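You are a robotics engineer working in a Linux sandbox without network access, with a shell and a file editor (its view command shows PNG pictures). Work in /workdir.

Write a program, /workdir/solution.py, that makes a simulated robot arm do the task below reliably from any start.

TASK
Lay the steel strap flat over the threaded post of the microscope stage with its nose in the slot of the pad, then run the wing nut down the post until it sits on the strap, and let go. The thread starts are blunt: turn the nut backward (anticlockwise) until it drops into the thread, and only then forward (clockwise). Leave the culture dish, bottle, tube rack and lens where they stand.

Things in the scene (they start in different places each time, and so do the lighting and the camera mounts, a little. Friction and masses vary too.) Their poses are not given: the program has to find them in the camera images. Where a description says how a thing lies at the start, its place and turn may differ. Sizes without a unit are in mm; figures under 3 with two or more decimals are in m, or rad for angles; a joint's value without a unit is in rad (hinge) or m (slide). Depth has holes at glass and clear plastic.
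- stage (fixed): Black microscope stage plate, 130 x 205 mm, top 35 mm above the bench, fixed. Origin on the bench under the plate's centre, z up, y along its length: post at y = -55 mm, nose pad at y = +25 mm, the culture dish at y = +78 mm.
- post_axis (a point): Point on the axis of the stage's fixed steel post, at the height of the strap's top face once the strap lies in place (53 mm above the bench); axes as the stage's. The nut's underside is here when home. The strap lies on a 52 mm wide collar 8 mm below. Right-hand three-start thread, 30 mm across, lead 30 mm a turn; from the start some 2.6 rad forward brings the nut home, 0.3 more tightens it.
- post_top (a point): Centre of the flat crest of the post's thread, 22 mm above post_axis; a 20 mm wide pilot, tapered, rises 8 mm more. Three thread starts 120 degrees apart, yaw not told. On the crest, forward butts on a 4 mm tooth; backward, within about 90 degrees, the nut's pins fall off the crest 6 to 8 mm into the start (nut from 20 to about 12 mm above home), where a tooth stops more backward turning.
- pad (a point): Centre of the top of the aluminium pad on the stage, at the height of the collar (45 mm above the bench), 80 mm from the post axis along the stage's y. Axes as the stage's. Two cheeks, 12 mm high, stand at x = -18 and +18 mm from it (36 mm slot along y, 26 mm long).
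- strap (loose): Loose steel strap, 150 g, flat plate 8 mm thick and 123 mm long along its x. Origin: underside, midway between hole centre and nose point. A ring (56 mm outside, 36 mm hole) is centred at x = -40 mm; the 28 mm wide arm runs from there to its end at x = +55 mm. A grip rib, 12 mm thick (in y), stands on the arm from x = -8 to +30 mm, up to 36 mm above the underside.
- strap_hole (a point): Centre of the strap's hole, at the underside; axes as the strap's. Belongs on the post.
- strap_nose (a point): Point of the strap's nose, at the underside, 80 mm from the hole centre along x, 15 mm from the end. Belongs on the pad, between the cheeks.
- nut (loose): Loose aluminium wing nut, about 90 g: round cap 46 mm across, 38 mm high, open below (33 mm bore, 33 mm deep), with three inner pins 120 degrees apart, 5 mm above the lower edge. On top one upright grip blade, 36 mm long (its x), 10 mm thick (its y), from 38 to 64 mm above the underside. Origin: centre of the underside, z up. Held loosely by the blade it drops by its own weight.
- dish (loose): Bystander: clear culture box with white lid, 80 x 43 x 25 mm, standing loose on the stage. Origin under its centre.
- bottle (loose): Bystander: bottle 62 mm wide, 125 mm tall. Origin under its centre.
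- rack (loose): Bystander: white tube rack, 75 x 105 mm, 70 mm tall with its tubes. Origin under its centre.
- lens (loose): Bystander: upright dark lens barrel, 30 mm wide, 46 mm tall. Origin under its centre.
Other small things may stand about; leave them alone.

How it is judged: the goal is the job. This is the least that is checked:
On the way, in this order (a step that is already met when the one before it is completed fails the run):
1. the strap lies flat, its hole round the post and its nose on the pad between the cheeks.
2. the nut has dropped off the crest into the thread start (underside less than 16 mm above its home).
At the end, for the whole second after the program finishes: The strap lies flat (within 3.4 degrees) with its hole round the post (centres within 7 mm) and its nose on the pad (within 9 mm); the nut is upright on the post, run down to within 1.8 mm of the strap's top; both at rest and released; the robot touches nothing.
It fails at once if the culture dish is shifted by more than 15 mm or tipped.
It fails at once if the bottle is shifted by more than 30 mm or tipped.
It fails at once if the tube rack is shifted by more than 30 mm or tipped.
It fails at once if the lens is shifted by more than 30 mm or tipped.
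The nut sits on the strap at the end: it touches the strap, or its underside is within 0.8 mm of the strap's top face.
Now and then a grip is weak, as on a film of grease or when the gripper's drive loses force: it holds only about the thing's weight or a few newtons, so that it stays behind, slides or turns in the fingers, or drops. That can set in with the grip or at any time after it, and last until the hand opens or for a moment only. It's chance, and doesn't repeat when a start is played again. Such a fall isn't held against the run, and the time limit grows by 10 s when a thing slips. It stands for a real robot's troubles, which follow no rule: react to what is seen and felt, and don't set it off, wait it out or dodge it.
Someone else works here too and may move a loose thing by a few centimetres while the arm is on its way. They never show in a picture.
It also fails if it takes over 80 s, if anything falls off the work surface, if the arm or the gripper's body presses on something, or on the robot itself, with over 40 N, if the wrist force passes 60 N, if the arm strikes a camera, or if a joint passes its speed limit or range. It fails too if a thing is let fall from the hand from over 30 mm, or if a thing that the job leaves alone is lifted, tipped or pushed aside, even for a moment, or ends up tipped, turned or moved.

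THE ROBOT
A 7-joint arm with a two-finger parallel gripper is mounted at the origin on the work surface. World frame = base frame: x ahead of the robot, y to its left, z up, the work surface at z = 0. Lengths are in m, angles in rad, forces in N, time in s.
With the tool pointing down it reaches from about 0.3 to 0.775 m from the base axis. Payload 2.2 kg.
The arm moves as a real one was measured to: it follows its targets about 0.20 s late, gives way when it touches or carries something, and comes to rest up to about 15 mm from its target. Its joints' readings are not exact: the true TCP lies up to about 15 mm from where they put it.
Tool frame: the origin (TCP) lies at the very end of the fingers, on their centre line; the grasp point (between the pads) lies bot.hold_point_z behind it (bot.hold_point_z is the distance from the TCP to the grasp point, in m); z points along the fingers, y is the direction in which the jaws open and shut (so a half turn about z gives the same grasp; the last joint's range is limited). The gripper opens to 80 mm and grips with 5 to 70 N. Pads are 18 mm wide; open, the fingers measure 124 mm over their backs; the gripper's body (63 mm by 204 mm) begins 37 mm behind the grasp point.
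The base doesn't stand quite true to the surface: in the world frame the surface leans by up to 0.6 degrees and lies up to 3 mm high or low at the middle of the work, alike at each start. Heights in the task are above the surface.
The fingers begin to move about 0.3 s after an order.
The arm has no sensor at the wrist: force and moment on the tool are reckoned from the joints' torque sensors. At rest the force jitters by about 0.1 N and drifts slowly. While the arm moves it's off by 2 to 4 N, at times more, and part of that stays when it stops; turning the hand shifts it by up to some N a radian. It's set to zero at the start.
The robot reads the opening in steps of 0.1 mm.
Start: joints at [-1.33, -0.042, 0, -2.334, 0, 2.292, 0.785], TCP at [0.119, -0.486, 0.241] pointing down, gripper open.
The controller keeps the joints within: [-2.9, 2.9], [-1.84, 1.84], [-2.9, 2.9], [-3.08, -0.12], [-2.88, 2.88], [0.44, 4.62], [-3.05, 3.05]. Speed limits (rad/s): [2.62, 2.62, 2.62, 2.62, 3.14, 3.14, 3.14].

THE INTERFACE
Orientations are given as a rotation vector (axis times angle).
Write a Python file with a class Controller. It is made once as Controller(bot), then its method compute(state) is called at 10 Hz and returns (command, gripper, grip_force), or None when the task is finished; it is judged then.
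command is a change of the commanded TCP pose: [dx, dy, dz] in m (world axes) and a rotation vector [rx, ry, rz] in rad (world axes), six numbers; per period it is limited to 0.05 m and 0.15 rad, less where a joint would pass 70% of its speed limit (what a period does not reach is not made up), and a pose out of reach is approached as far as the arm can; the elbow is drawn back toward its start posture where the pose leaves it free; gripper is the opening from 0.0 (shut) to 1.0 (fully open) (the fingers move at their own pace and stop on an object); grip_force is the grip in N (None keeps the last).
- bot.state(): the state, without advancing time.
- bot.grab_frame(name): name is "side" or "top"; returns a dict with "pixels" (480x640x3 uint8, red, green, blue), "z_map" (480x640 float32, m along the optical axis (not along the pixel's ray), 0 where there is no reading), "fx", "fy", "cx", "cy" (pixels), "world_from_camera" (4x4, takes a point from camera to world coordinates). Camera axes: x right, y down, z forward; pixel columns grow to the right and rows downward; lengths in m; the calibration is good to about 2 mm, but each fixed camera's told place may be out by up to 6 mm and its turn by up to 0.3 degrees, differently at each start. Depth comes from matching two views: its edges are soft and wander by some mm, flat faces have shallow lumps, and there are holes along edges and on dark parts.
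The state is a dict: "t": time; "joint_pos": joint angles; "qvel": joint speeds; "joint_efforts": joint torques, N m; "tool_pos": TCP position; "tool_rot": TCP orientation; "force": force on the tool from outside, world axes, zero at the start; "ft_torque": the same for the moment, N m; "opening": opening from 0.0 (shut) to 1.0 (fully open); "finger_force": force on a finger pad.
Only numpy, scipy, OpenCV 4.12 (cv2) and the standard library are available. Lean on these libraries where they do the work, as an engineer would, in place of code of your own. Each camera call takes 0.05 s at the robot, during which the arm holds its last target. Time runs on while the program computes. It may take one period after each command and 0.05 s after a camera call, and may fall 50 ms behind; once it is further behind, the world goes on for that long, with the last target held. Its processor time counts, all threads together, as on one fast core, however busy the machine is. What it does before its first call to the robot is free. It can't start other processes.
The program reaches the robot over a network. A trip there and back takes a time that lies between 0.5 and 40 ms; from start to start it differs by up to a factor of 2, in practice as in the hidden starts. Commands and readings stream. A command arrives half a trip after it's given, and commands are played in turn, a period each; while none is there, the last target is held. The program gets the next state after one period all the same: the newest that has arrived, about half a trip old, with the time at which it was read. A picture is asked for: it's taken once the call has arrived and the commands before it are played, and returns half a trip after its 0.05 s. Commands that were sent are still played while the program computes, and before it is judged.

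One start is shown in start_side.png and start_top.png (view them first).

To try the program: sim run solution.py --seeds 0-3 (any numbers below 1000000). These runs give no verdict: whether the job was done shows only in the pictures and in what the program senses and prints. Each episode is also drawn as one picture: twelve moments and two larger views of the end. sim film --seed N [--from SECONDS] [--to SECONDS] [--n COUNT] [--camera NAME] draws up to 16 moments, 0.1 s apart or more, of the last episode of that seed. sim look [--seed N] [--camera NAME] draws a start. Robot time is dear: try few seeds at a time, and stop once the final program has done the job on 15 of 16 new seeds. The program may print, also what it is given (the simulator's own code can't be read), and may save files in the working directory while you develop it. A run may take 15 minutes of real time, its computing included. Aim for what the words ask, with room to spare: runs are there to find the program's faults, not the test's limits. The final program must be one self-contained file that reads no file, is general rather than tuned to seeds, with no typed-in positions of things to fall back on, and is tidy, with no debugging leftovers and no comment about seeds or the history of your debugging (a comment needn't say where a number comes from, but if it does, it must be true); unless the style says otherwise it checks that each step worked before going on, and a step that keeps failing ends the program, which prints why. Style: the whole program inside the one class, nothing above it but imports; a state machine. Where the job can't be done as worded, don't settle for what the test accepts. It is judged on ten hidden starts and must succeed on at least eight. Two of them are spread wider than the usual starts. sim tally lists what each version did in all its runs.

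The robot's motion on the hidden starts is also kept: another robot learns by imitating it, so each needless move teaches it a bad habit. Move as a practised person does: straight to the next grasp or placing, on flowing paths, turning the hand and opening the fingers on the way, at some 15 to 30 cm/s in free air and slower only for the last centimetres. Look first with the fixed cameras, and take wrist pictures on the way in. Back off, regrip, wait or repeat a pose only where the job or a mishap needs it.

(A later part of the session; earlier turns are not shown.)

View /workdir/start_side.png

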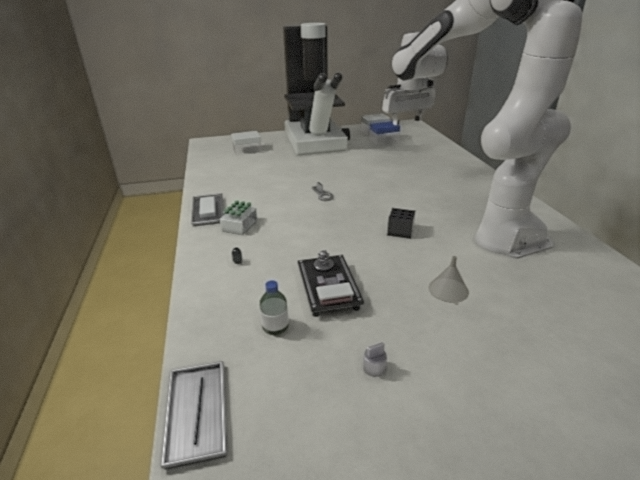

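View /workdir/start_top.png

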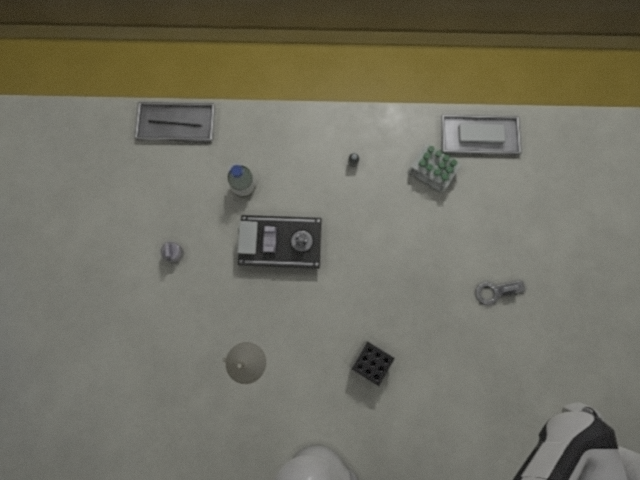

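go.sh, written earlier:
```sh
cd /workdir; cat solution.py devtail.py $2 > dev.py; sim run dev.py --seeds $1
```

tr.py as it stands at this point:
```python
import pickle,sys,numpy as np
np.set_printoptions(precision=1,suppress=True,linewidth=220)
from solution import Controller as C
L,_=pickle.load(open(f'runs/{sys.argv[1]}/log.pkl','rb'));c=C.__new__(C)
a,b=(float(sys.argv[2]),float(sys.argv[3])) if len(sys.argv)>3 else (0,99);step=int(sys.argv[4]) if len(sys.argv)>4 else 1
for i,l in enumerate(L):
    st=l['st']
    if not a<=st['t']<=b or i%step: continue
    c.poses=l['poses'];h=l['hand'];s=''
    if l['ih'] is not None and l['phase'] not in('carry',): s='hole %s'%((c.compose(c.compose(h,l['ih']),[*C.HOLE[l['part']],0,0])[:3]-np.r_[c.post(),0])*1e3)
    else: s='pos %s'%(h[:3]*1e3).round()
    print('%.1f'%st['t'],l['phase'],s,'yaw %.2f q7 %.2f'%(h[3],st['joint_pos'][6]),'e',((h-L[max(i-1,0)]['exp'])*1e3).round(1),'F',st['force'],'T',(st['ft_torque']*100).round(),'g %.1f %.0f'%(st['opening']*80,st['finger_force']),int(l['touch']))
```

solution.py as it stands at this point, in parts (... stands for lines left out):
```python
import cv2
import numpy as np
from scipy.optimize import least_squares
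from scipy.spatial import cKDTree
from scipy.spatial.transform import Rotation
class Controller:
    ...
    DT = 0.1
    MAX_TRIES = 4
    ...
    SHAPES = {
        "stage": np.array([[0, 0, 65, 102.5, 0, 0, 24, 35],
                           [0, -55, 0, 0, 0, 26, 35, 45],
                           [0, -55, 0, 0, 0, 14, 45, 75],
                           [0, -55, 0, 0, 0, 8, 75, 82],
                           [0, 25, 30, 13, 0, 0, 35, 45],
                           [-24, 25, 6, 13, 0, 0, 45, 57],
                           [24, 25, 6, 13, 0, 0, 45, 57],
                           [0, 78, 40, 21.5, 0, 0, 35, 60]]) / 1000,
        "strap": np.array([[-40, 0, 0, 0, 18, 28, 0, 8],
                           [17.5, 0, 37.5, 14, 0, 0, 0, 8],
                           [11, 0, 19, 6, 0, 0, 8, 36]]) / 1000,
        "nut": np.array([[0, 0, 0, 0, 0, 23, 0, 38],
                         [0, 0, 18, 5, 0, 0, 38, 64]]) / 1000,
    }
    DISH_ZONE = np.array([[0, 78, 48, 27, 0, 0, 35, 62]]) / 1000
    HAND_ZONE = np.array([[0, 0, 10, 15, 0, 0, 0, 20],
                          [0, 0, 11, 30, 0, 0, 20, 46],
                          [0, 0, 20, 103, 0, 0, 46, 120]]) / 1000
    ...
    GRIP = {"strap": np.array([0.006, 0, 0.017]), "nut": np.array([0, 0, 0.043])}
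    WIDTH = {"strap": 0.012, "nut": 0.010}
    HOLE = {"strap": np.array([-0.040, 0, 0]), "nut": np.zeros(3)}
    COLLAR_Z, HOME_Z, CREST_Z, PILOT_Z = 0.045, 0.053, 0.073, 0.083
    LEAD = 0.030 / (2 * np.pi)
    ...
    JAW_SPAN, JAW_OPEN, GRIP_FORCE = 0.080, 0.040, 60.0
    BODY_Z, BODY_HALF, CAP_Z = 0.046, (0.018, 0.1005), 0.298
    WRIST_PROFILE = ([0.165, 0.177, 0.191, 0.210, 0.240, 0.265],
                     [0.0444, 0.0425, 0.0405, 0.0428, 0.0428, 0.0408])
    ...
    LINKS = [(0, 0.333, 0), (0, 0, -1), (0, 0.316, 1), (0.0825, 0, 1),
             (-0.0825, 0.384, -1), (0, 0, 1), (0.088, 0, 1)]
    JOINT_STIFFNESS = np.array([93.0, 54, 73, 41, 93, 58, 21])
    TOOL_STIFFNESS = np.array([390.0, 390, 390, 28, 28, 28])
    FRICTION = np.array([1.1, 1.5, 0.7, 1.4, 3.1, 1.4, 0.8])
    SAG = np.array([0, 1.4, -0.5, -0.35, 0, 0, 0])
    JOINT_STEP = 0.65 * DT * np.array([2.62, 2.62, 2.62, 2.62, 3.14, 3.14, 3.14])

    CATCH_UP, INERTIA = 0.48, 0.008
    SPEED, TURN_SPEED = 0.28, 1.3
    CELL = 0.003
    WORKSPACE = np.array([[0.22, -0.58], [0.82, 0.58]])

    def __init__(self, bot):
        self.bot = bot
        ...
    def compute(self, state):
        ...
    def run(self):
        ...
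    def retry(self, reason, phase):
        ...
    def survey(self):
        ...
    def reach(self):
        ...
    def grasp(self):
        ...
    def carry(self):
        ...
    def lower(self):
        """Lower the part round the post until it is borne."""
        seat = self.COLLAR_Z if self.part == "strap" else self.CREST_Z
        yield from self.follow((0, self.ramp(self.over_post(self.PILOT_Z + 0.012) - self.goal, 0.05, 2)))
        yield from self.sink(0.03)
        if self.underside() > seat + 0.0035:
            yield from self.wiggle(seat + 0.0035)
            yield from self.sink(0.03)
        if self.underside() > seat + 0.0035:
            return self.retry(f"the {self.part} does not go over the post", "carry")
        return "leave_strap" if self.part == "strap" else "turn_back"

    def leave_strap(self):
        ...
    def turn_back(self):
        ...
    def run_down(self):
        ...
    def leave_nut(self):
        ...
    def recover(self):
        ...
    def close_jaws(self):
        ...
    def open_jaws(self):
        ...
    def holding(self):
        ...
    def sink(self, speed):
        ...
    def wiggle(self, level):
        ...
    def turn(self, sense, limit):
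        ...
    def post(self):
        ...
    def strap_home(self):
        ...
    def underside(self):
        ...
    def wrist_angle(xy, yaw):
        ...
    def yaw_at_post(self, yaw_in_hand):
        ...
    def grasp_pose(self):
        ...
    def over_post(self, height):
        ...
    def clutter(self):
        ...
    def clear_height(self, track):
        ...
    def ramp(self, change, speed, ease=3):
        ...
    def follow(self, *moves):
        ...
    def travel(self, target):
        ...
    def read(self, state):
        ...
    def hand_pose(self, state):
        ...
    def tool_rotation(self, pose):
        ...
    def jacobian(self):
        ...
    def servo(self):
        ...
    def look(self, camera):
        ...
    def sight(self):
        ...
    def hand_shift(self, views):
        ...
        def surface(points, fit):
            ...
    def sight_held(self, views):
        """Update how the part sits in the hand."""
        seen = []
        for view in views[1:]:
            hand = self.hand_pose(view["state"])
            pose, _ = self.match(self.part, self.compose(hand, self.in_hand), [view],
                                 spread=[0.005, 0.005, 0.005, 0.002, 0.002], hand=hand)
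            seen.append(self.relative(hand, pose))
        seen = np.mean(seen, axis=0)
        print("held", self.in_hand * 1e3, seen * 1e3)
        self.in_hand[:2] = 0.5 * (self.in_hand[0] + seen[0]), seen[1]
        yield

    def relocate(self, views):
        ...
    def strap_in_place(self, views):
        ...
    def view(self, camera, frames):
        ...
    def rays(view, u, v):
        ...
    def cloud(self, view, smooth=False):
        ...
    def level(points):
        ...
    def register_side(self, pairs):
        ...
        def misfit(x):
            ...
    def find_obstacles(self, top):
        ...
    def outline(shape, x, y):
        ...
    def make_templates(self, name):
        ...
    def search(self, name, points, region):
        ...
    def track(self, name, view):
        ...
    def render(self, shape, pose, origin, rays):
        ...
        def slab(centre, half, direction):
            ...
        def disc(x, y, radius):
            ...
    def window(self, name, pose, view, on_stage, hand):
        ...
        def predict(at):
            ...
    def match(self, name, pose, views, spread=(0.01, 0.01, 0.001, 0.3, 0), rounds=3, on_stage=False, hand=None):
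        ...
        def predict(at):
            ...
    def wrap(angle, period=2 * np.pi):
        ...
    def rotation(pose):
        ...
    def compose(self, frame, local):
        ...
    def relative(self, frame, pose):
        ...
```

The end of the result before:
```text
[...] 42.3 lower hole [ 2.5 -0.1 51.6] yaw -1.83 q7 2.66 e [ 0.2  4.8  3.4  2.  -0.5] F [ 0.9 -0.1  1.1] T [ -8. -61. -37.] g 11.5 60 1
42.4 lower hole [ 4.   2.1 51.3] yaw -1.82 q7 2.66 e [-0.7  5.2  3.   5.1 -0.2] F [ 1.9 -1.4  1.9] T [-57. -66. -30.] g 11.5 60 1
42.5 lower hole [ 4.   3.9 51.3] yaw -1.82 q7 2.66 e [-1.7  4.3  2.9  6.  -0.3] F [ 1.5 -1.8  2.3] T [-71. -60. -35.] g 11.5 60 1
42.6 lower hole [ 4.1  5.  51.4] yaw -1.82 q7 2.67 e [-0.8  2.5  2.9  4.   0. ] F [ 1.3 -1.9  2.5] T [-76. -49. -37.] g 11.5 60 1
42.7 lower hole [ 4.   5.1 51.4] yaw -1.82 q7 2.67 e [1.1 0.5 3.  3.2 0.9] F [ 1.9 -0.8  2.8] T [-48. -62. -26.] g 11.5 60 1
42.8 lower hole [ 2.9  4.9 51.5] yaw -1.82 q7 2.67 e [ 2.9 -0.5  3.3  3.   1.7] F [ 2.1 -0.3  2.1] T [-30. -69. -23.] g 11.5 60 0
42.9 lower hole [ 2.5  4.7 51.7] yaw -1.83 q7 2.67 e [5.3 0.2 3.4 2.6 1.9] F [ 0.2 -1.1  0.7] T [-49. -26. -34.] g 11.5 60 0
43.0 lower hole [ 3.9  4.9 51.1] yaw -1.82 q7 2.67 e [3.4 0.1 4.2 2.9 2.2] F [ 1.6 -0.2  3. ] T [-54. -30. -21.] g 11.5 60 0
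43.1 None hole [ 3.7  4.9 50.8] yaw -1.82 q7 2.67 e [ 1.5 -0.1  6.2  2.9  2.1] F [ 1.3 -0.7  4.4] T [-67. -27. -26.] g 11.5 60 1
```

```bash
cd /workdir; python3 ov.py 120335 7 11 15; cat > off.py <<'E'
import pickle,sys,glob,numpy as np,cv2
from solution import Controller as C
np.set_printoptions(precision=1,suppress=True,linewidth=220)
def load(i):
    L,obs=pickle.load(open(f'runs/{i}/log.pkl','rb'));c=C.__new__(C);c.bench_from_world=L[0]['T'];c.obstacles=obs
    fs=[pickle.load(open(f,'rb')) for f in sorted(glob.glob(f'runs/{i}/f*.pkl'))]
    return c,L,fs
def V(c,f): v=c.view(f[0],[f[1]]);v['state']=f[2];return v
E
cat > a8.py <<'E'
from off import *
c,L,fs=load(120335)
for k in range(4,len(fs)):
    f=fs[k];l=next((l for l in L if l['st']['t']>f[2]['t']+.9),L[-1]);c.offset=l['off'];c.poses=l['poses'];h=c.hand_pose(f[2]);v=V(c,f)
    if f[0]=='top':
        p=c.cloud(v,True);print('off',c.offset*1e3,'cap',np.median(p[(np.linalg.norm(p[:,:2]-h[:2],axis=1)<.022)&(p[:,2]>.3),2])*1e3-f[2]['tool_pos'][2]*1e3,f[2]['qvel'][1]*1e3)
    elif f[3]=='carry':
        p,m=c.match('strap',c.compose(h,l['ih']),[v],spread=[.02,.02,.02,.002,.3],hand=h,rounds=5);print(k,c.relative(h,p)*1e3,m)
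E
python3 a8.py
```

View /workdir/pics/d.png

```text
7 [ -4.3   2.9 -10.2] [ 521.  -311.4   94.9 -391.1    3. ]
11 [-8.8  0.5 -8.8] [  572.2    23.9   131.6 -1823.5    -2. ]
15 [-6.9 -0.  -8.5] [  578.1    26.2   131.  -1831.9    -1.4]
off [ -4.3   2.9 -10.2] cap 288.57290888641313 47.95968049511661
off [-8.8  0.5 -8.8] cap 290.17481270155804 66.35338835414912
9 [   3.5    2.1  -18.6 3142.   -39.6] 0.33666666666666667
10 [   4.4    1.9  -18.3 3141.3  -18.8] 0.36059479553903345
11 [   3.     2.9  -20.2 3141.3  -62.8] 0.343042071197411
off [-6.9 -0.  -8.5] cap 290.3187758568421 55.492399075566446
13 [   2.4    0.2  -19.6 3141.5  -65.4] 0.35714285714285715
14 [   5.4   -0.2  -17.9 3142.    22.1] 0.34317343173431736
15 [   3.8   -0.3  -21.2 3141.1  -73.2] 0.39672131147540984
off [-7.6  0.1 -7.8] cap 290.9613130347711 56.10743393775897
17 [   3.9    1.8  -18.2 3141.3  -22.1] 0.41414141414141414
18 [   2.5    0.3  -20.5 3141.3  -41.8] 0.2783171521035599
19 [   3.5    0.2  -20.1 3142.    -5.1] 0.3333333333333333
off [-4.  -0.8 -8.6] cap 290.1249104275033 56.61633175160043
21 [   3.5   -3.6  -20.  3141.1  -47.3] 0.2818991097922849
22 [   4.4   -2.3  -17.9 3141.1   15.2] 0.39158576051779936
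23 [   1.4   -3.2  -20.7 3141.6  -14.7] 0.34285714285714286
```

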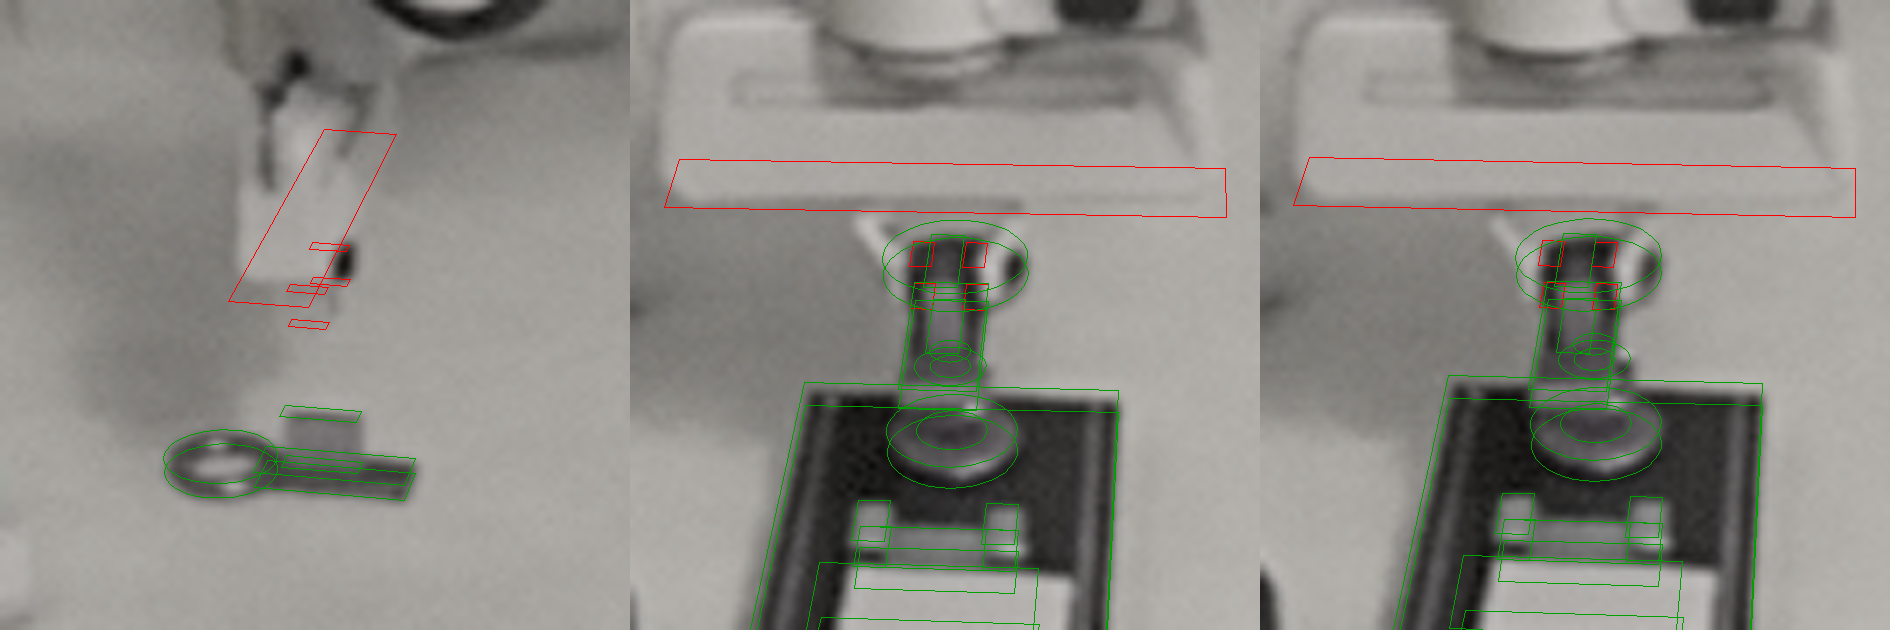

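```bash
cd /workdir; python3 - <<'E'
s=open('solution.py').read()
s=s.replace("0.48, 0.008","0.5, 0.008").replace('''seat = self.COLLAR_Z if self.part == "strap" else self.CREST_Z''','''seat = self.COLLAR_Z + 0.009 if self.part == "strap" else self.CREST_Z + 0.005''').replace("seat + 0.0035","seat").replace("0.002, 0.002], hand=hand)","0.002, 0.002], on_stage=True, hand=hand)")
open('solution.py','w').write(s)
s=open('tr.py').read()
s=s.replace("L[max(i-1,0)]['exp']","l['exp']").replace("'T',(st['ft_torque']*100).round(),","'t7 %.2f'%st['joint_efforts'][6],").replace("*1e3).round(1),'F'","*1e3)[:4],'F'")
s=s.replace("if not a<=","if (len(sys.argv)>5 and (l['phase'] or '')[:4] not in sys.argv[5] or len(sys.argv)>6 and l['part']!=sys.argv[6]) or not a<=")
open('tr.py','w').write(s)
E
bash go.sh 5; python3 tr.py 120335 0 35 1 lower,turn,run_,leave nut
```

```text
seed 5: ran (35.79 s, 1.5 s of it while the program computed)
  peaks (forces smoothed over 0.04 s; joint_speed as a share of its limit): {'wrist_N': 13.48, 'joint_speed': 0.5}
  printed:
    reloc 0.8534632 0.03953488372093023 [ 0.9  0.   0.3 15.9  0. ]
    held [   5.4    0.   -16.8 3141.6    0.8] [   5.2   -0.3  -17.  3141.9    1.1]
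    strap [ 3.  -1.5 -0.5  4.4  3.7] 0.04387291981845688
    reloc 0.9669689 0.0 [  0.6  -0.    1.3 108.2   0. ]
    held [ -0.7   0.  -42.7   0.   -1.7] [  2.1   2.6 -39.   -0.   -1.6]
    nut [ 0.   0.  -0.  -0.4 -0. ]
    id 120335
seed 5 drawn, picture: /workdir/pics/film_15_5.png
1 run
22.9 lower hole [ -1.8   5.9 109. ] yaw 1.36 q7 -0.61 e [ 0.  -0.2 -1.9  1. ] F [ 1.5 -6.8 -0.6] t7 1.03 g 9.6 60 0
23.0 lower hole [ -1.8   6.  108.5] yaw 1.36 q7 -0.61 e [-0.   0.  -2.2  1.3] F [ 1.4 -6.8 -0.6] t7 1.12 g 9.6 60 0
23.1 lower hole [ -1.5   6.1 108.8] yaw 1.36 q7 -0.61 e [ 0.2  0.5 -0.9  1.4] F [ 1.3 -6.8 -0.6] t7 1.06 g 9.6 60 0
23.2 lower hole [ -1.6   5.5 107.7] yaw 1.36 q7 -0.61 e [-0.1  0.8  0.5  1. ] F [ 1.6 -6.7 -0.1] t7 1.07 g 9.6 60 0
23.3 lower hole [ -1.2   3.7 104.9] yaw 1.36 q7 -0.61 e [-0.2  0.2  0.9  0.7] F [ 0.9 -6.4 -0.5] t7 0.94 g 9.6 60 0
23.4 lower hole [ -0.9   1.6 101.2] yaw 1.36 q7 -0.61 e [-0.3 -0.6  0.8  0.4] F [ 1.1 -7.   0.3] t7 1.02 g 9.6 60 0
23.5 lower hole [-0.7  0.1 97.5] yaw 1.36 q7 -0.62 e [-0.4 -0.9 -0.3  0.8] F [ 1.1 -7.2 -0.2] t7 1.04 g 9.6 60 0
23.6 lower hole [-0.5  0.2 94.4] yaw 1.36 q7 -0.62 e [-0.4 -0.3 -0.5  1.3] F [ 0.8 -7.5 -0.6] t7 1.44 g 9.6 60 0
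23.7 lower hole [-0.3  0.8 91.2] yaw 1.36 q7 -0.62 e [-0.2  0.6 -0.7  2.4] F [ 0.3 -7.9 -0.3] t7 1.60 g 9.6 60 0
23.8 lower hole [-0.1  1.5 88.1] yaw 1.36 q7 -0.62 e [-0.1  1.4 -0.8  3.7] F [ 0.9 -9.  -0.5] t7 1.89 g 9.6 60 0
23.9 lower hole [-0.   1.8 85.1] yaw 1.36 q7 -0.62 e [-0.   1.8 -0.9  4.2] F [ 1.3 -8.7 -0.2] t7 1.77 g 9.6 60 0
24.0 lower hole [ 0.1  1.6 82.2] yaw 1.36 q7 -0.62 e [ 0.1  1.6 -0.8  3.6] F [ 1.  -8.6 -0.6] t7 1.59 g 9.6 60 0
24.1 lower hole [ 0.2  1.1 79.4] yaw 1.36 q7 -0.62 e [ 0.2  1.1 -0.6  2.7] F [ 0.4 -9.4 -0.6] t7 1.74 g 9.6 60 0
24.2 lower hole [ 0.3  1.  76.5] yaw 1.36 q7 -0.62 e [ 0.3  1.  -0.5  2.6] F [ 0.5 -8.9 -0.1] t7 1.86 g 9.6 60 0
24.3 lower hole [ 0.4  0.9 73.7] yaw 1.36 q7 -0.62 e [ 0.4  0.9 -0.3  2.6] F [ 0.6 -9.  -0.5] t7 1.74 g 9.6 60 0
24.4 lower hole [ 0.4  1.  70.7] yaw 1.36 q7 -0.62 e [ 0.4  1.  -0.3  2.6] F [ 0.6 -8.4 -0.7] t7 1.53 g 9.6 60 0
24.5 lower hole [ 0.6  0.9 67.9] yaw 1.36 q7 -0.62 e [ 0.6  0.8 -0.1  2. ] F [-1.9 -7.8  8. ] t7 1.39 g 9.6 60 0
24.6 lower hole [ 1.3  0.6 67.9] yaw 1.36 q7 -0.62 e [1.3 0.5 2.9 1.1] F [-0.8 -8.1  2.5] t7 1.62 g 9.6 60 0
24.7 lower hole [ 1.4  0.6 67.8] yaw 1.36 q7 -0.62 e [1.4 0.5 5.8 1.2] F [-1.4 -8.1  4.5] t7 1.79 g 9.6 60 1
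24.8 turn_back hole [ 1.4  0.6 67.7] yaw 1.36 q7 -0.62 e [1.4 0.5 8.7 0. ] F [-1.9 -8.3  6.9] t7 1.70 g 9.6 60 1
24.9 turn_back hole [ 1.5  0.7 67.6] yaw 1.36 q7 -0.62 e [ 1.5  0.6 11.6  0.2] F [-2.7 -8.4  7.9] t7 1.67 g 9.6 60 1
25.0 turn_back hole [ 1.9  1.  68. ] yaw 1.36 q7 -0.62 e [  1.1   0.6   8.2 -12.2] F [-1.4 -8.3  0.1] t7 1.15 g 9.6 60 1
25.1 turn_back hole [ 2.   1.8 67.9] yaw 1.39 q7 -0.64 e [  0.9   1.1   6.2 -23.4] F [-1.5 -9.2  5.5] t7 1.27 g 9.6 60 1
25.2 turn_back hole [ 2.   1.4 67.8] yaw 1.44 q7 -0.69 e [  0.6   0.7   5.  -24.5] F [-0.7 -9.4  4.4] t7 1.40 g 9.6 60 1
25.3 turn_back hole [ 2.   1.  67.9] yaw 1.49 q7 -0.74 e [  0.6   0.1   4.5 -22.8] F [-1.5 -9.   3.5] t7 1.19 g 9.6 60 1
25.4 turn_back hole [ 1.9  0.7 67.9] yaw 1.55 q7 -0.80 e [  0.4  -0.2   4.2 -21.1] F [-0.7 -8.7  3.3] t7 1.15 g 9.6 60 1
25.5 turn_back hole [ 1.9  0.5 67.9] yaw 1.61 q7 -0.85 e [  0.3  -0.4   4.1 -19.9] F [-0.7 -8.5  3.7] t7 1.08 g 9.6 60 1
25.6 turn_back hole [ 1.9  0.3 67.9] yaw 1.67 q7 -0.91 e [  0.2  -0.6   4.1 -19.2] F [-0.6 -8.3  4.2] t7 1.04 g 9.6 60 1
25.7 turn_back hole [ 1.9  0.2 67.9] yaw 1.73 q7 -0.96 e [  0.2  -0.7   4.1 -18.8] F [ 0.8 -8.1  3.6] t7 1.06 g 9.6 60 1
25.8 turn_back hole [ 1.9  0.  67.9] yaw 1.79 q7 -1.02 e [  0.1  -0.8   4.  -18.6] F [-0.2 -8.7  3.3] t7 1.03 g 9.6 60 1
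25.9 turn_back hole [ 1.9 -0.1 67.9] yaw 1.85 q7 -1.07 e [  0.2  -0.9   4.  -18.6] F [-0.1 -8.3  2.9] t7 0.98 g 9.6 60 1
26.0 turn_back hole [ 2.  -0.3 67.9] yaw 1.91 q7 -1.13 e [  0.2  -0.9   4.  -18.7] F [ 1.  -8.3  2.8] t7 1.12 g 9.6 60 1
26.1 turn_back hole [ 2.  -0.4 67.9] yaw 1.97 q7 -1.19 e [  0.2  -0.9   4.  -18.8] F [ 0.7 -8.4  3.3] t7 1.11 g 9.6 60 1
26.2 turn_back hole [ 2.1 -0.6 68. ] yaw 2.03 q7 -1.24 e [  0.2  -1.    4.  -18.9] F [ 0.5 -8.   3.6] t7 1.04 g 9.6 60 1
26.3 turn_back hole [ 2.1 -0.7 67.9] yaw 2.09 q7 -1.30 e [  0.2  -1.    4.  -19.1] F [ 0.4 -8.1  3.2] t7 0.97 g 9.6 60 1
26.4 turn_back hole [ 2.2 -0.9 67.9] yaw 2.15 q7 -1.36 e [  0.3  -1.1   3.9 -19. ] F [ 1.8 -7.5  3.3] t7 1.09 g 9.6 60 1
26.5 turn_back hole [ 2.2 -1.  67.7] yaw 2.21 q7 -1.42 e [  0.2  -1.1   3.8 -18.9] F [ 1.8 -6.5  3.3] t7 0.94 g 9.6 60 1
26.6 turn_back hole [ 2.2 -1.1 67.4] yaw 2.27 q7 -1.47 e [  0.2  -1.    3.5 -18.7] F [ 2.3 -6.7  3.2] t7 0.85 g 9.6 60 1
26.7 turn_back hole [ 2.2 -1.3 67.3] yaw 2.33 q7 -1.53 e [  0.1  -1.1   3.4 -18.9] F [ 2.6 -6.9  3.1] t7 0.80 g 9.6 60 1
26.8 turn_back hole [ 2.1 -1.4 66.9] yaw 2.39 q7 -1.59 e [  0.1  -1.1   3.2 -18.7] F [ 2.4 -6.3  2.7] t7 0.55 g 9.6 60 1
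26.9 turn_back hole [ 1.8 -1.3 65.8] yaw 2.45 q7 -1.65 e [ -0.3  -0.9   2.3 -18.2] F [ 2.6 -5.3  1.6] t7 0.63 g 9.6 60 1
27.0 turn_back hole [ 1.2 -1.2 64.1] yaw 2.51 q7 -1.71 e [ -0.7  -0.7   0.9 -18.1] F [ 5.4 -6.1 -1. ] t7 0.77 g 9.6 60 1
27.1 turn_back hole [ 1.  -1.3 62.2] yaw 2.57 q7 -1.76 e [ -0.9  -0.7  -0.3 -18.2] F [ 6.3 -6.6 -0.4] t7 0.93 g 9.6 60 1
27.2 turn_back hole [ 0.9 -1.4 60.4] yaw 2.63 q7 -1.82 e [ -0.9  -0.8  -0.9 -18.4] F [ 5.  -6.8  1.6] t7 0.63 g 9.6 60 1
27.3 turn_back hole [ 1.7 -1.9 60.3] yaw 2.69 q7 -1.88 e [ -0.1  -1.1   0.6 -19.2] F [ 3.5 -6.7  3.7] t7 0.34 g 9.6 60 1
27.4 turn_back hole [ 1.9 -2.1 60.4] yaw 2.75 q7 -1.93 e [  0.2  -1.2   2.4 -20.2] F [ 1.  -6.6  6.9] t7 0.22 g 9.6 60 1
27.5 turn_back hole [ 2.  -2.9 60.6] yaw 2.80 q7 -1.99 e [  0.4  -2.    3.4 -23.6] F [ 0.2 -5.9  7.9] t7 0.04 g 9.6 60 1
27.6 turn_back hole [ 2.  -3.  60.6] yaw 2.85 q7 -2.04 e [  0.5  -1.9   3.8 -36.8] F [ 1.  -5.9  6.3] t7 -0.61 g 9.6 61 1
27.7 turn_back hole [ 2.  -3.1 60.6] yaw 2.89 q7 -2.08 e [  0.5  -1.9   3.9 -53.7] F [ 1.7 -5.3  4.9] t7 -1.03 g 9.8 63 1
27.8 run_down hole [ 2.1 -3.3 60.6] yaw 2.94 q7 -2.13 e [ 0.6 -1.8  4.   0. ] F [ 4.4 -5.4  3.4] t7 -1.12 g 10.2 63 1
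27.9 run_down hole [ 2.3 -3.2 60.8] yaw 2.99 q7 -2.18 e [ 0.8 -1.5  4.1 53.1] F [ 2.2 -5.1  4.5] t7 -1.52 g 10.8 69 1
28.0 run_down hole [ 2.4 -3.4 60.8] yaw 3.00 q7 -2.19 e [ 0.4 -0.8  4.2 79. ] F [ 2.  -3.8  6. ] t7 -0.45 g 10.8 69 1
28.1 run_down hole [ 2.2 -3.4 60.8] yaw 2.95 q7 -2.13 e [ 0.1 -0.5  4.1 58.3] F [ 2.  -4.2  6.6] t7 -0.13 g 10.2 62 1
28.2 run_down hole [ 2.3 -3.4 60.8] yaw 2.86 q7 -2.05 e [ 0.2 -0.3  4.1 35.7] F [ 1.6 -5.2  6.2] t7 0.59 g 9.7 59 1
28.3 run_down hole [ 2.2 -3.3 60.6] yaw 2.77 q7 -1.98 e [ 0.1 -0.1  3.8 39.4] F [ 4.9 -5.1  1.6] t7 1.26 g 9.6 59 1
28.4 run_down hole [ 2.3 -3.  60.4] yaw 2.66 q7 -1.88 e [ 0.2  0.3  3.6 42.9] F [ 4.6 -5.4  2.5] t7 1.23 g 9.6 59 1
28.5 run_down hole [ 2.  -2.4 59.7] yaw 2.54 q7 -1.77 e [-0.2  0.9  3.1 42.9] F [ 4.4 -6.3  2.7] t7 1.32 g 9.6 59 1
28.6 run_down hole [ 1.6 -1.8 59.1] yaw 2.42 q7 -1.65 e [-0.4  1.4  2.6 41.9] F [ 3.5 -5.2  2.1] t7 1.27 g 9.6 59 1
28.7 run_down hole [ 1.5 -1.3 58.6] yaw 2.29 q7 -1.54 e [-0.5  1.8  2.4 41.2] F [ 3.7 -6.3  1.7] t7 1.39 g 9.6 59 1
28.8 run_down hole [ 1.4 -1.  57.9] yaw 2.16 q7 -1.42 e [-0.6  1.9  2.3 40.7] F [ 3.5 -7.7  2. ] t7 1.64 g 9.6 59 1
28.9 run_down hole [ 1.3 -0.8 57.3] yaw 2.03 q7 -1.30 e [-0.6  1.9  2.2 40.4] F [ 2.8 -6.7  0.8] t7 1.50 g 9.6 59 1
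29.0 run_down hole [ 1.3 -0.6 56.7] yaw 1.90 q7 -1.18 e [-0.5  1.9  2.2 40.3] F [ 2.8 -7.1  0.6] t7 1.69 g 9.6 59 1
29.1 run_down hole [ 1.2 -0.3 56. ] yaw 1.77 q7 -1.06 e [-0.6  1.8  2.1 40.2] F [ 2.6 -7.2  0.9] t7 1.77 g 9.6 59 1
29.2 run_down hole [ 1.3 -0.1 55.4] yaw 1.64 q7 -0.94 e [-0.5  1.8  2.1 40.2] F [ 2.8 -7.6  1.4] t7 1.91 g 9.6 59 1
29.3 run_down hole [ 1.4  0.2 54.7] yaw 1.51 q7 -0.81 e [-0.3  1.8  2.1 40.2] F [ 2.  -6.8  2. ] t7 1.75 g 9.6 59 1
29.4 run_down hole [ 1.4  0.5 54.1] yaw 1.38 q7 -0.69 e [-0.3  1.8  2.1 40.4] F [ 0.7 -8.4  1. ] t7 1.99 g 9.6 59 1
29.5 run_down hole [ 1.6  0.6 53.5] yaw 1.25 q7 -0.57 e [-0.1  1.8  2.1 40.4] F [ 0.8 -8.1  0.6] t7 2.00 g 9.6 59 1
29.6 run_down hole [ 1.7  0.9 52.8] yaw 1.12 q7 -0.45 e [ 0.   1.8  2.  40.5] F [-0.3 -7.2  1.4] t7 1.81 g 9.6 59 1
29.7 run_down hole [ 1.8  1.1 52.1] yaw 0.99 q7 -0.33 e [ 0.1  1.8  2.  40.6] F [-1.2 -8.   2.2] t7 2.00 g 9.6 59 1
29.8 run_down hole [ 2.   1.3 51.5] yaw 0.86 q7 -0.20 e [ 0.3  1.7  2.1 40.7] F [-1.6 -7.2  2. ] t7 1.85 g 9.6 59 1
29.9 run_down hole [ 2.1  1.5 50.8] yaw 0.73 q7 -0.08 e [ 0.4  1.8  2.  38.5] F [-1.6 -7.3  1.9] t7 1.88 g 9.6 59 1
30.0 run_down hole [ 2.3  1.7 50.2] yaw 0.61 q7 0.03 e [ 0.5  1.8  2.1 32. ] F [-0.6 -6.9  2.7] t7 1.67 g 9.6 59 1
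30.1 run_down hole [ 2.5  2.1 49.6] yaw 0.51 q7 0.13 e [ 0.6  2.   2.2 24.5] F [-0.8 -5.7  2.2] t7 1.44 g 9.6 59 1
30.2 run_down hole [ 2.6  2.1 49.3] yaw 0.43 q7 0.21 e [ 0.7  1.8  2.4 18.5] F [-0.7 -6.   1.7] t7 1.46 g 9.6 59 1
30.3 run_down hole [ 2.7  2.3 48.9] yaw 0.38 q7 0.27 e [ 0.7  1.8  2.7 15.7] F [-1.2 -4.6  1.6] t7 1.22 g 9.6 59 1
30.4 run_down hole [ 2.9  2.8 48.7] yaw 0.33 q7 0.31 e [ 0.8  2.   2.9 16.9] F [-0.3 -5.1  1.9] t7 1.19 g 9.6 59 1
30.5 run_down hole [ 3.1  2.9 48.5] yaw 0.28 q7 0.36 e [ 1.   2.   3.2 17.4] F [-0.1 -4.2  2.2] t7 1.08 g 9.6 59 1
30.6 run_down hole [ 3.2  2.9 48.3] yaw 0.24 q7 0.40 e [ 1.   1.7  3.3 16.3] F [-0.4 -4.4  2.7] t7 1.11 g 9.6 59 1
30.7 run_down hole [ 3.6  2.9 48.2] yaw 0.20 q7 0.44 e [ 1.2  1.5  3.5 16.1] F [-0.7 -4.2  2.1] t7 1.13 g 9.6 59 1
30.8 run_down hole [ 3.9  2.8 48.2] yaw 0.16 q7 0.48 e [ 1.3  1.2  3.7 16.5] F [-1.1 -4.7  2.5] t7 1.22 g 9.6 59 1
30.9 run_down hole [ 4.2  2.8 48.2] yaw 0.12 q7 0.52 e [ 1.5  1.   3.8 16.5] F [-0.5 -4.9  1.3] t7 1.14 g 9.6 59 1
31.0 run_down hole [ 4.5  2.7 48.2] yaw 0.08 q7 0.56 e [ 1.6  0.8  3.9 15.8] F [-0.3 -4.3  1.1] t7 0.99 g 9.6 59 1
31.1 run_down hole [ 4.9  2.7 48.2] yaw 0.04 q7 0.61 e [ 1.8  0.7  4.  15.2] F [-1.2 -4.4  1.9] t7 1.09 g 9.6 59 1
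31.2 run_down hole [ 5.3  2.9 48.2] yaw -0.00 q7 0.65 e [ 2.   0.7  4.  14.8] F [-1.8 -4.2  2.3] t7 1.13 g 9.6 59 1
31.3 run_down hole [ 5.4  2.9 48.2] yaw -0.04 q7 0.69 e [ 1.9  0.6  4.  14.4] F [-2.5 -4.8  3.5] t7 1.22 g 9.6 59 1
31.4 run_down hole [ 5.5  2.7 48.2] yaw -0.08 q7 0.73 e [ 1.8  0.3  3.9 14.3] F [-2.4 -3.9  2.6] t7 1.08 g 9.6 59 1
31.5 run_down hole [ 5.6  2.5 48.1] yaw -0.12 q7 0.77 e [ 1.6  0.1  3.9 14.7] F [-3.  -4.8  2.9] t7 1.12 g 9.6 59 1
31.6 run_down hole [ 5.7  2.4 48.1] yaw -0.16 q7 0.80 e [ 1.5 -0.1  3.9 15.5] F [-4.6 -5.3  3.3] t7 1.26 g 9.6 59 1
31.7 run_down hole [ 5.8  2.3 48.1] yaw -0.20 q7 0.84 e [ 1.3 -0.2  3.9 16.1] F [-6.5 -4.8  5.2] t7 1.22 g 9.6 59 1
31.8 run_down hole [ 5.8  2.3 48. ] yaw -0.24 q7 0.88 e [ 1.2 -0.2  3.9 16.6] F [-8.  -5.   9.2] t7 1.27 g 9.6 60 1
31.9 run_down hole [ 5.9  2.2 48. ] yaw -0.28 q7 0.92 e [ 1.1 -0.2  3.9 19.1] F [-9.2 -4.6 10. ] t7 1.37 g 9.6 60 1
32.0 run_down hole [ 5.9  2.1 48. ] yaw -0.31 q7 0.96 e [ 1.  -0.3  3.9 23.5] F [-9.1 -4.8 10.4] t7 1.39 g 9.6 60 1
32.1 run_down hole [ 5.9  2.  48. ] yaw -0.35 q7 0.99 e [ 0.9 -0.4  3.9 28.3] F [-9.  -5.1 10.1] t7 1.49 g 9.6 60 1
32.2 run_down hole [ 5.9  2.  48. ] yaw -0.38 q7 1.03 e [ 0.7 -0.4  4.  32.4] F [-8.7 -5.  10.6] t7 1.58 g 9.6 60 1
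32.3 run_down hole [ 6.   1.9 47.9] yaw -0.42 q7 1.06 e [ 0.7 -0.5  3.9 34.9] F [-8.  -5.1  9.7] t7 1.65 g 9.6 61 1
32.4 run_down hole [ 6.   1.8 47.9] yaw -0.46 q7 1.10 e [ 0.7 -0.5  3.9 39.8] F [-8.2 -5.6  9.4] t7 1.79 g 9.6 61 1
32.5 run_down hole [ 6.1  1.7 47.9] yaw -0.49 q7 1.13 e [ 0.7 -0.6  4.  45.5] F [-8.2 -5.4  9.9] t7 1.84 g 9.7 61 1
32.6 run_down hole [ 6.1  1.6 47.9] yaw -0.53 q7 1.17 e [ 0.6 -0.7  4.  49.3] F [-7.5 -5.5  8.7] t7 1.91 g 9.7 62 1
32.7 run_down hole [ 6.2  1.5 47.9] yaw -0.57 q7 1.21 e [ 0.7 -0.7  4.  46.6] F [-9.2 -4.9  9.5] t7 1.45 g 9.6 61 1
32.8 run_down hole [ 6.2  1.3 47.8] yaw -0.61 q7 1.25 e [ 0.6 -0.8  3.9 47.8] F [-9.4 -4.8 10.1] t7 1.89 g 9.7 63 1
32.9 run_down hole [ 6.2  1.3 47.8] yaw -0.64 q7 1.28 e [ 0.5 -0.8  3.9 53.9] F [-8.6 -4.9  9.3] t7 1.72 g 9.8 63 1
33.0 run_down hole [ 6.3  1.2 47.8] yaw -0.68 q7 1.32 e [ 0.5 -0.8  4.  58.7] F [-8.4 -4.6  8.1] t7 1.92 g 10.0 64 1
33.1 run_down hole [ 6.3  1.1 47.8] yaw -0.72 q7 1.36 e [ 0.5 -0.9  3.9 58.6] F [-3.9 -4.8  6.6] t7 1.71 g 10.4 65 1
33.2 leave_nut hole [ 6.3  1.  47.7] yaw -0.75 q7 1.39 e [ 0.5 -0.9  3.9 65.1] F [-2.6 -5.4  6.6] t7 1.89 g 10.8 70 1
33.3 leave_nut hole [ 6.5  0.7 47.8] yaw -0.79 q7 1.43 e [ 0.6 -1.1  3.9 68. ] F [-1.2 -4.7  4.6] t7 1.51 g 11.2 67 1
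33.4 leave_nut hole [ 6.7  0.6 47.8] yaw -0.79 q7 1.44 e [ 0.5 -0.7  2.1 14.5] F [-2.2 -4.5  2.1] t7 0.67 g 11.2 67 1
33.5 leave_nut hole [ 6.7  0.6 47.8] yaw -0.76 q7 1.42 e [ 0.4 -0.5  1.  23.1] F [-3.2 -4.1  5. ] t7 0.60 g 10.8 62 1
33.6 leave_nut hole [ 6.9  0.6 47.8] yaw -0.75 q7 1.42 e [ 0.5 -0.4  0.5 18.3] F [ 0.1 -2.5 -1.4] t7 0.33 g 14.2 0 1
33.7 leave_nut pos [570. -16.  90.] yaw -0.75 q7 1.42 e [ 0.4  0.8 -0.  11.1] F [ 0.2 -2.8 -1. ] t7 0.33 g 23.1 0 0
33.8 leave_nut pos [570. -14.  90.] yaw -0.75 q7 1.42 e [ 0.3  2.  -0.4  7.4] F [ 0.8 -2.6 -0.9] t7 0.17 g 32.9 0 0
33.9 leave_nut pos [570. -14.  90.] yaw -0.75 q7 1.42 e [ 0.5  2.6 -2.4  5.3] F [ 0.6 -2.4 -1.3] t7 0.19 g 39.1 0 0
34.0 leave_nut pos [570. -14.  94.] yaw -0.75 q7 1.43 e [ 0.6  2.4 -6.2  4.2] F [ 0.4 -1.4 -0.7] t7 0.29 g 39.9 0 0
34.1 leave_nut pos [570. -15. 105.] yaw -0.75 q7 1.44 e [ 0.3  1.8 -8.   3.2] F [ 0.3 -1.  -0.9] t7 0.25 g 40.0 0 0
34.2 leave_nut pos [570. -15. 121.] yaw -0.75 q7 1.45 e [ 0.4  1.3 -7.2  2.4] F [ 0.  -1.7  0.4] t7 0.36 g 40.0 0 0
34.3 None pos [570. -15. 138.] yaw -0.75 q7 1.45 e [ 0.4  1.3 -4.4  1.9] F [-0.4 -1.6  0.1] t7 0.45 g 40.0 0 0
```

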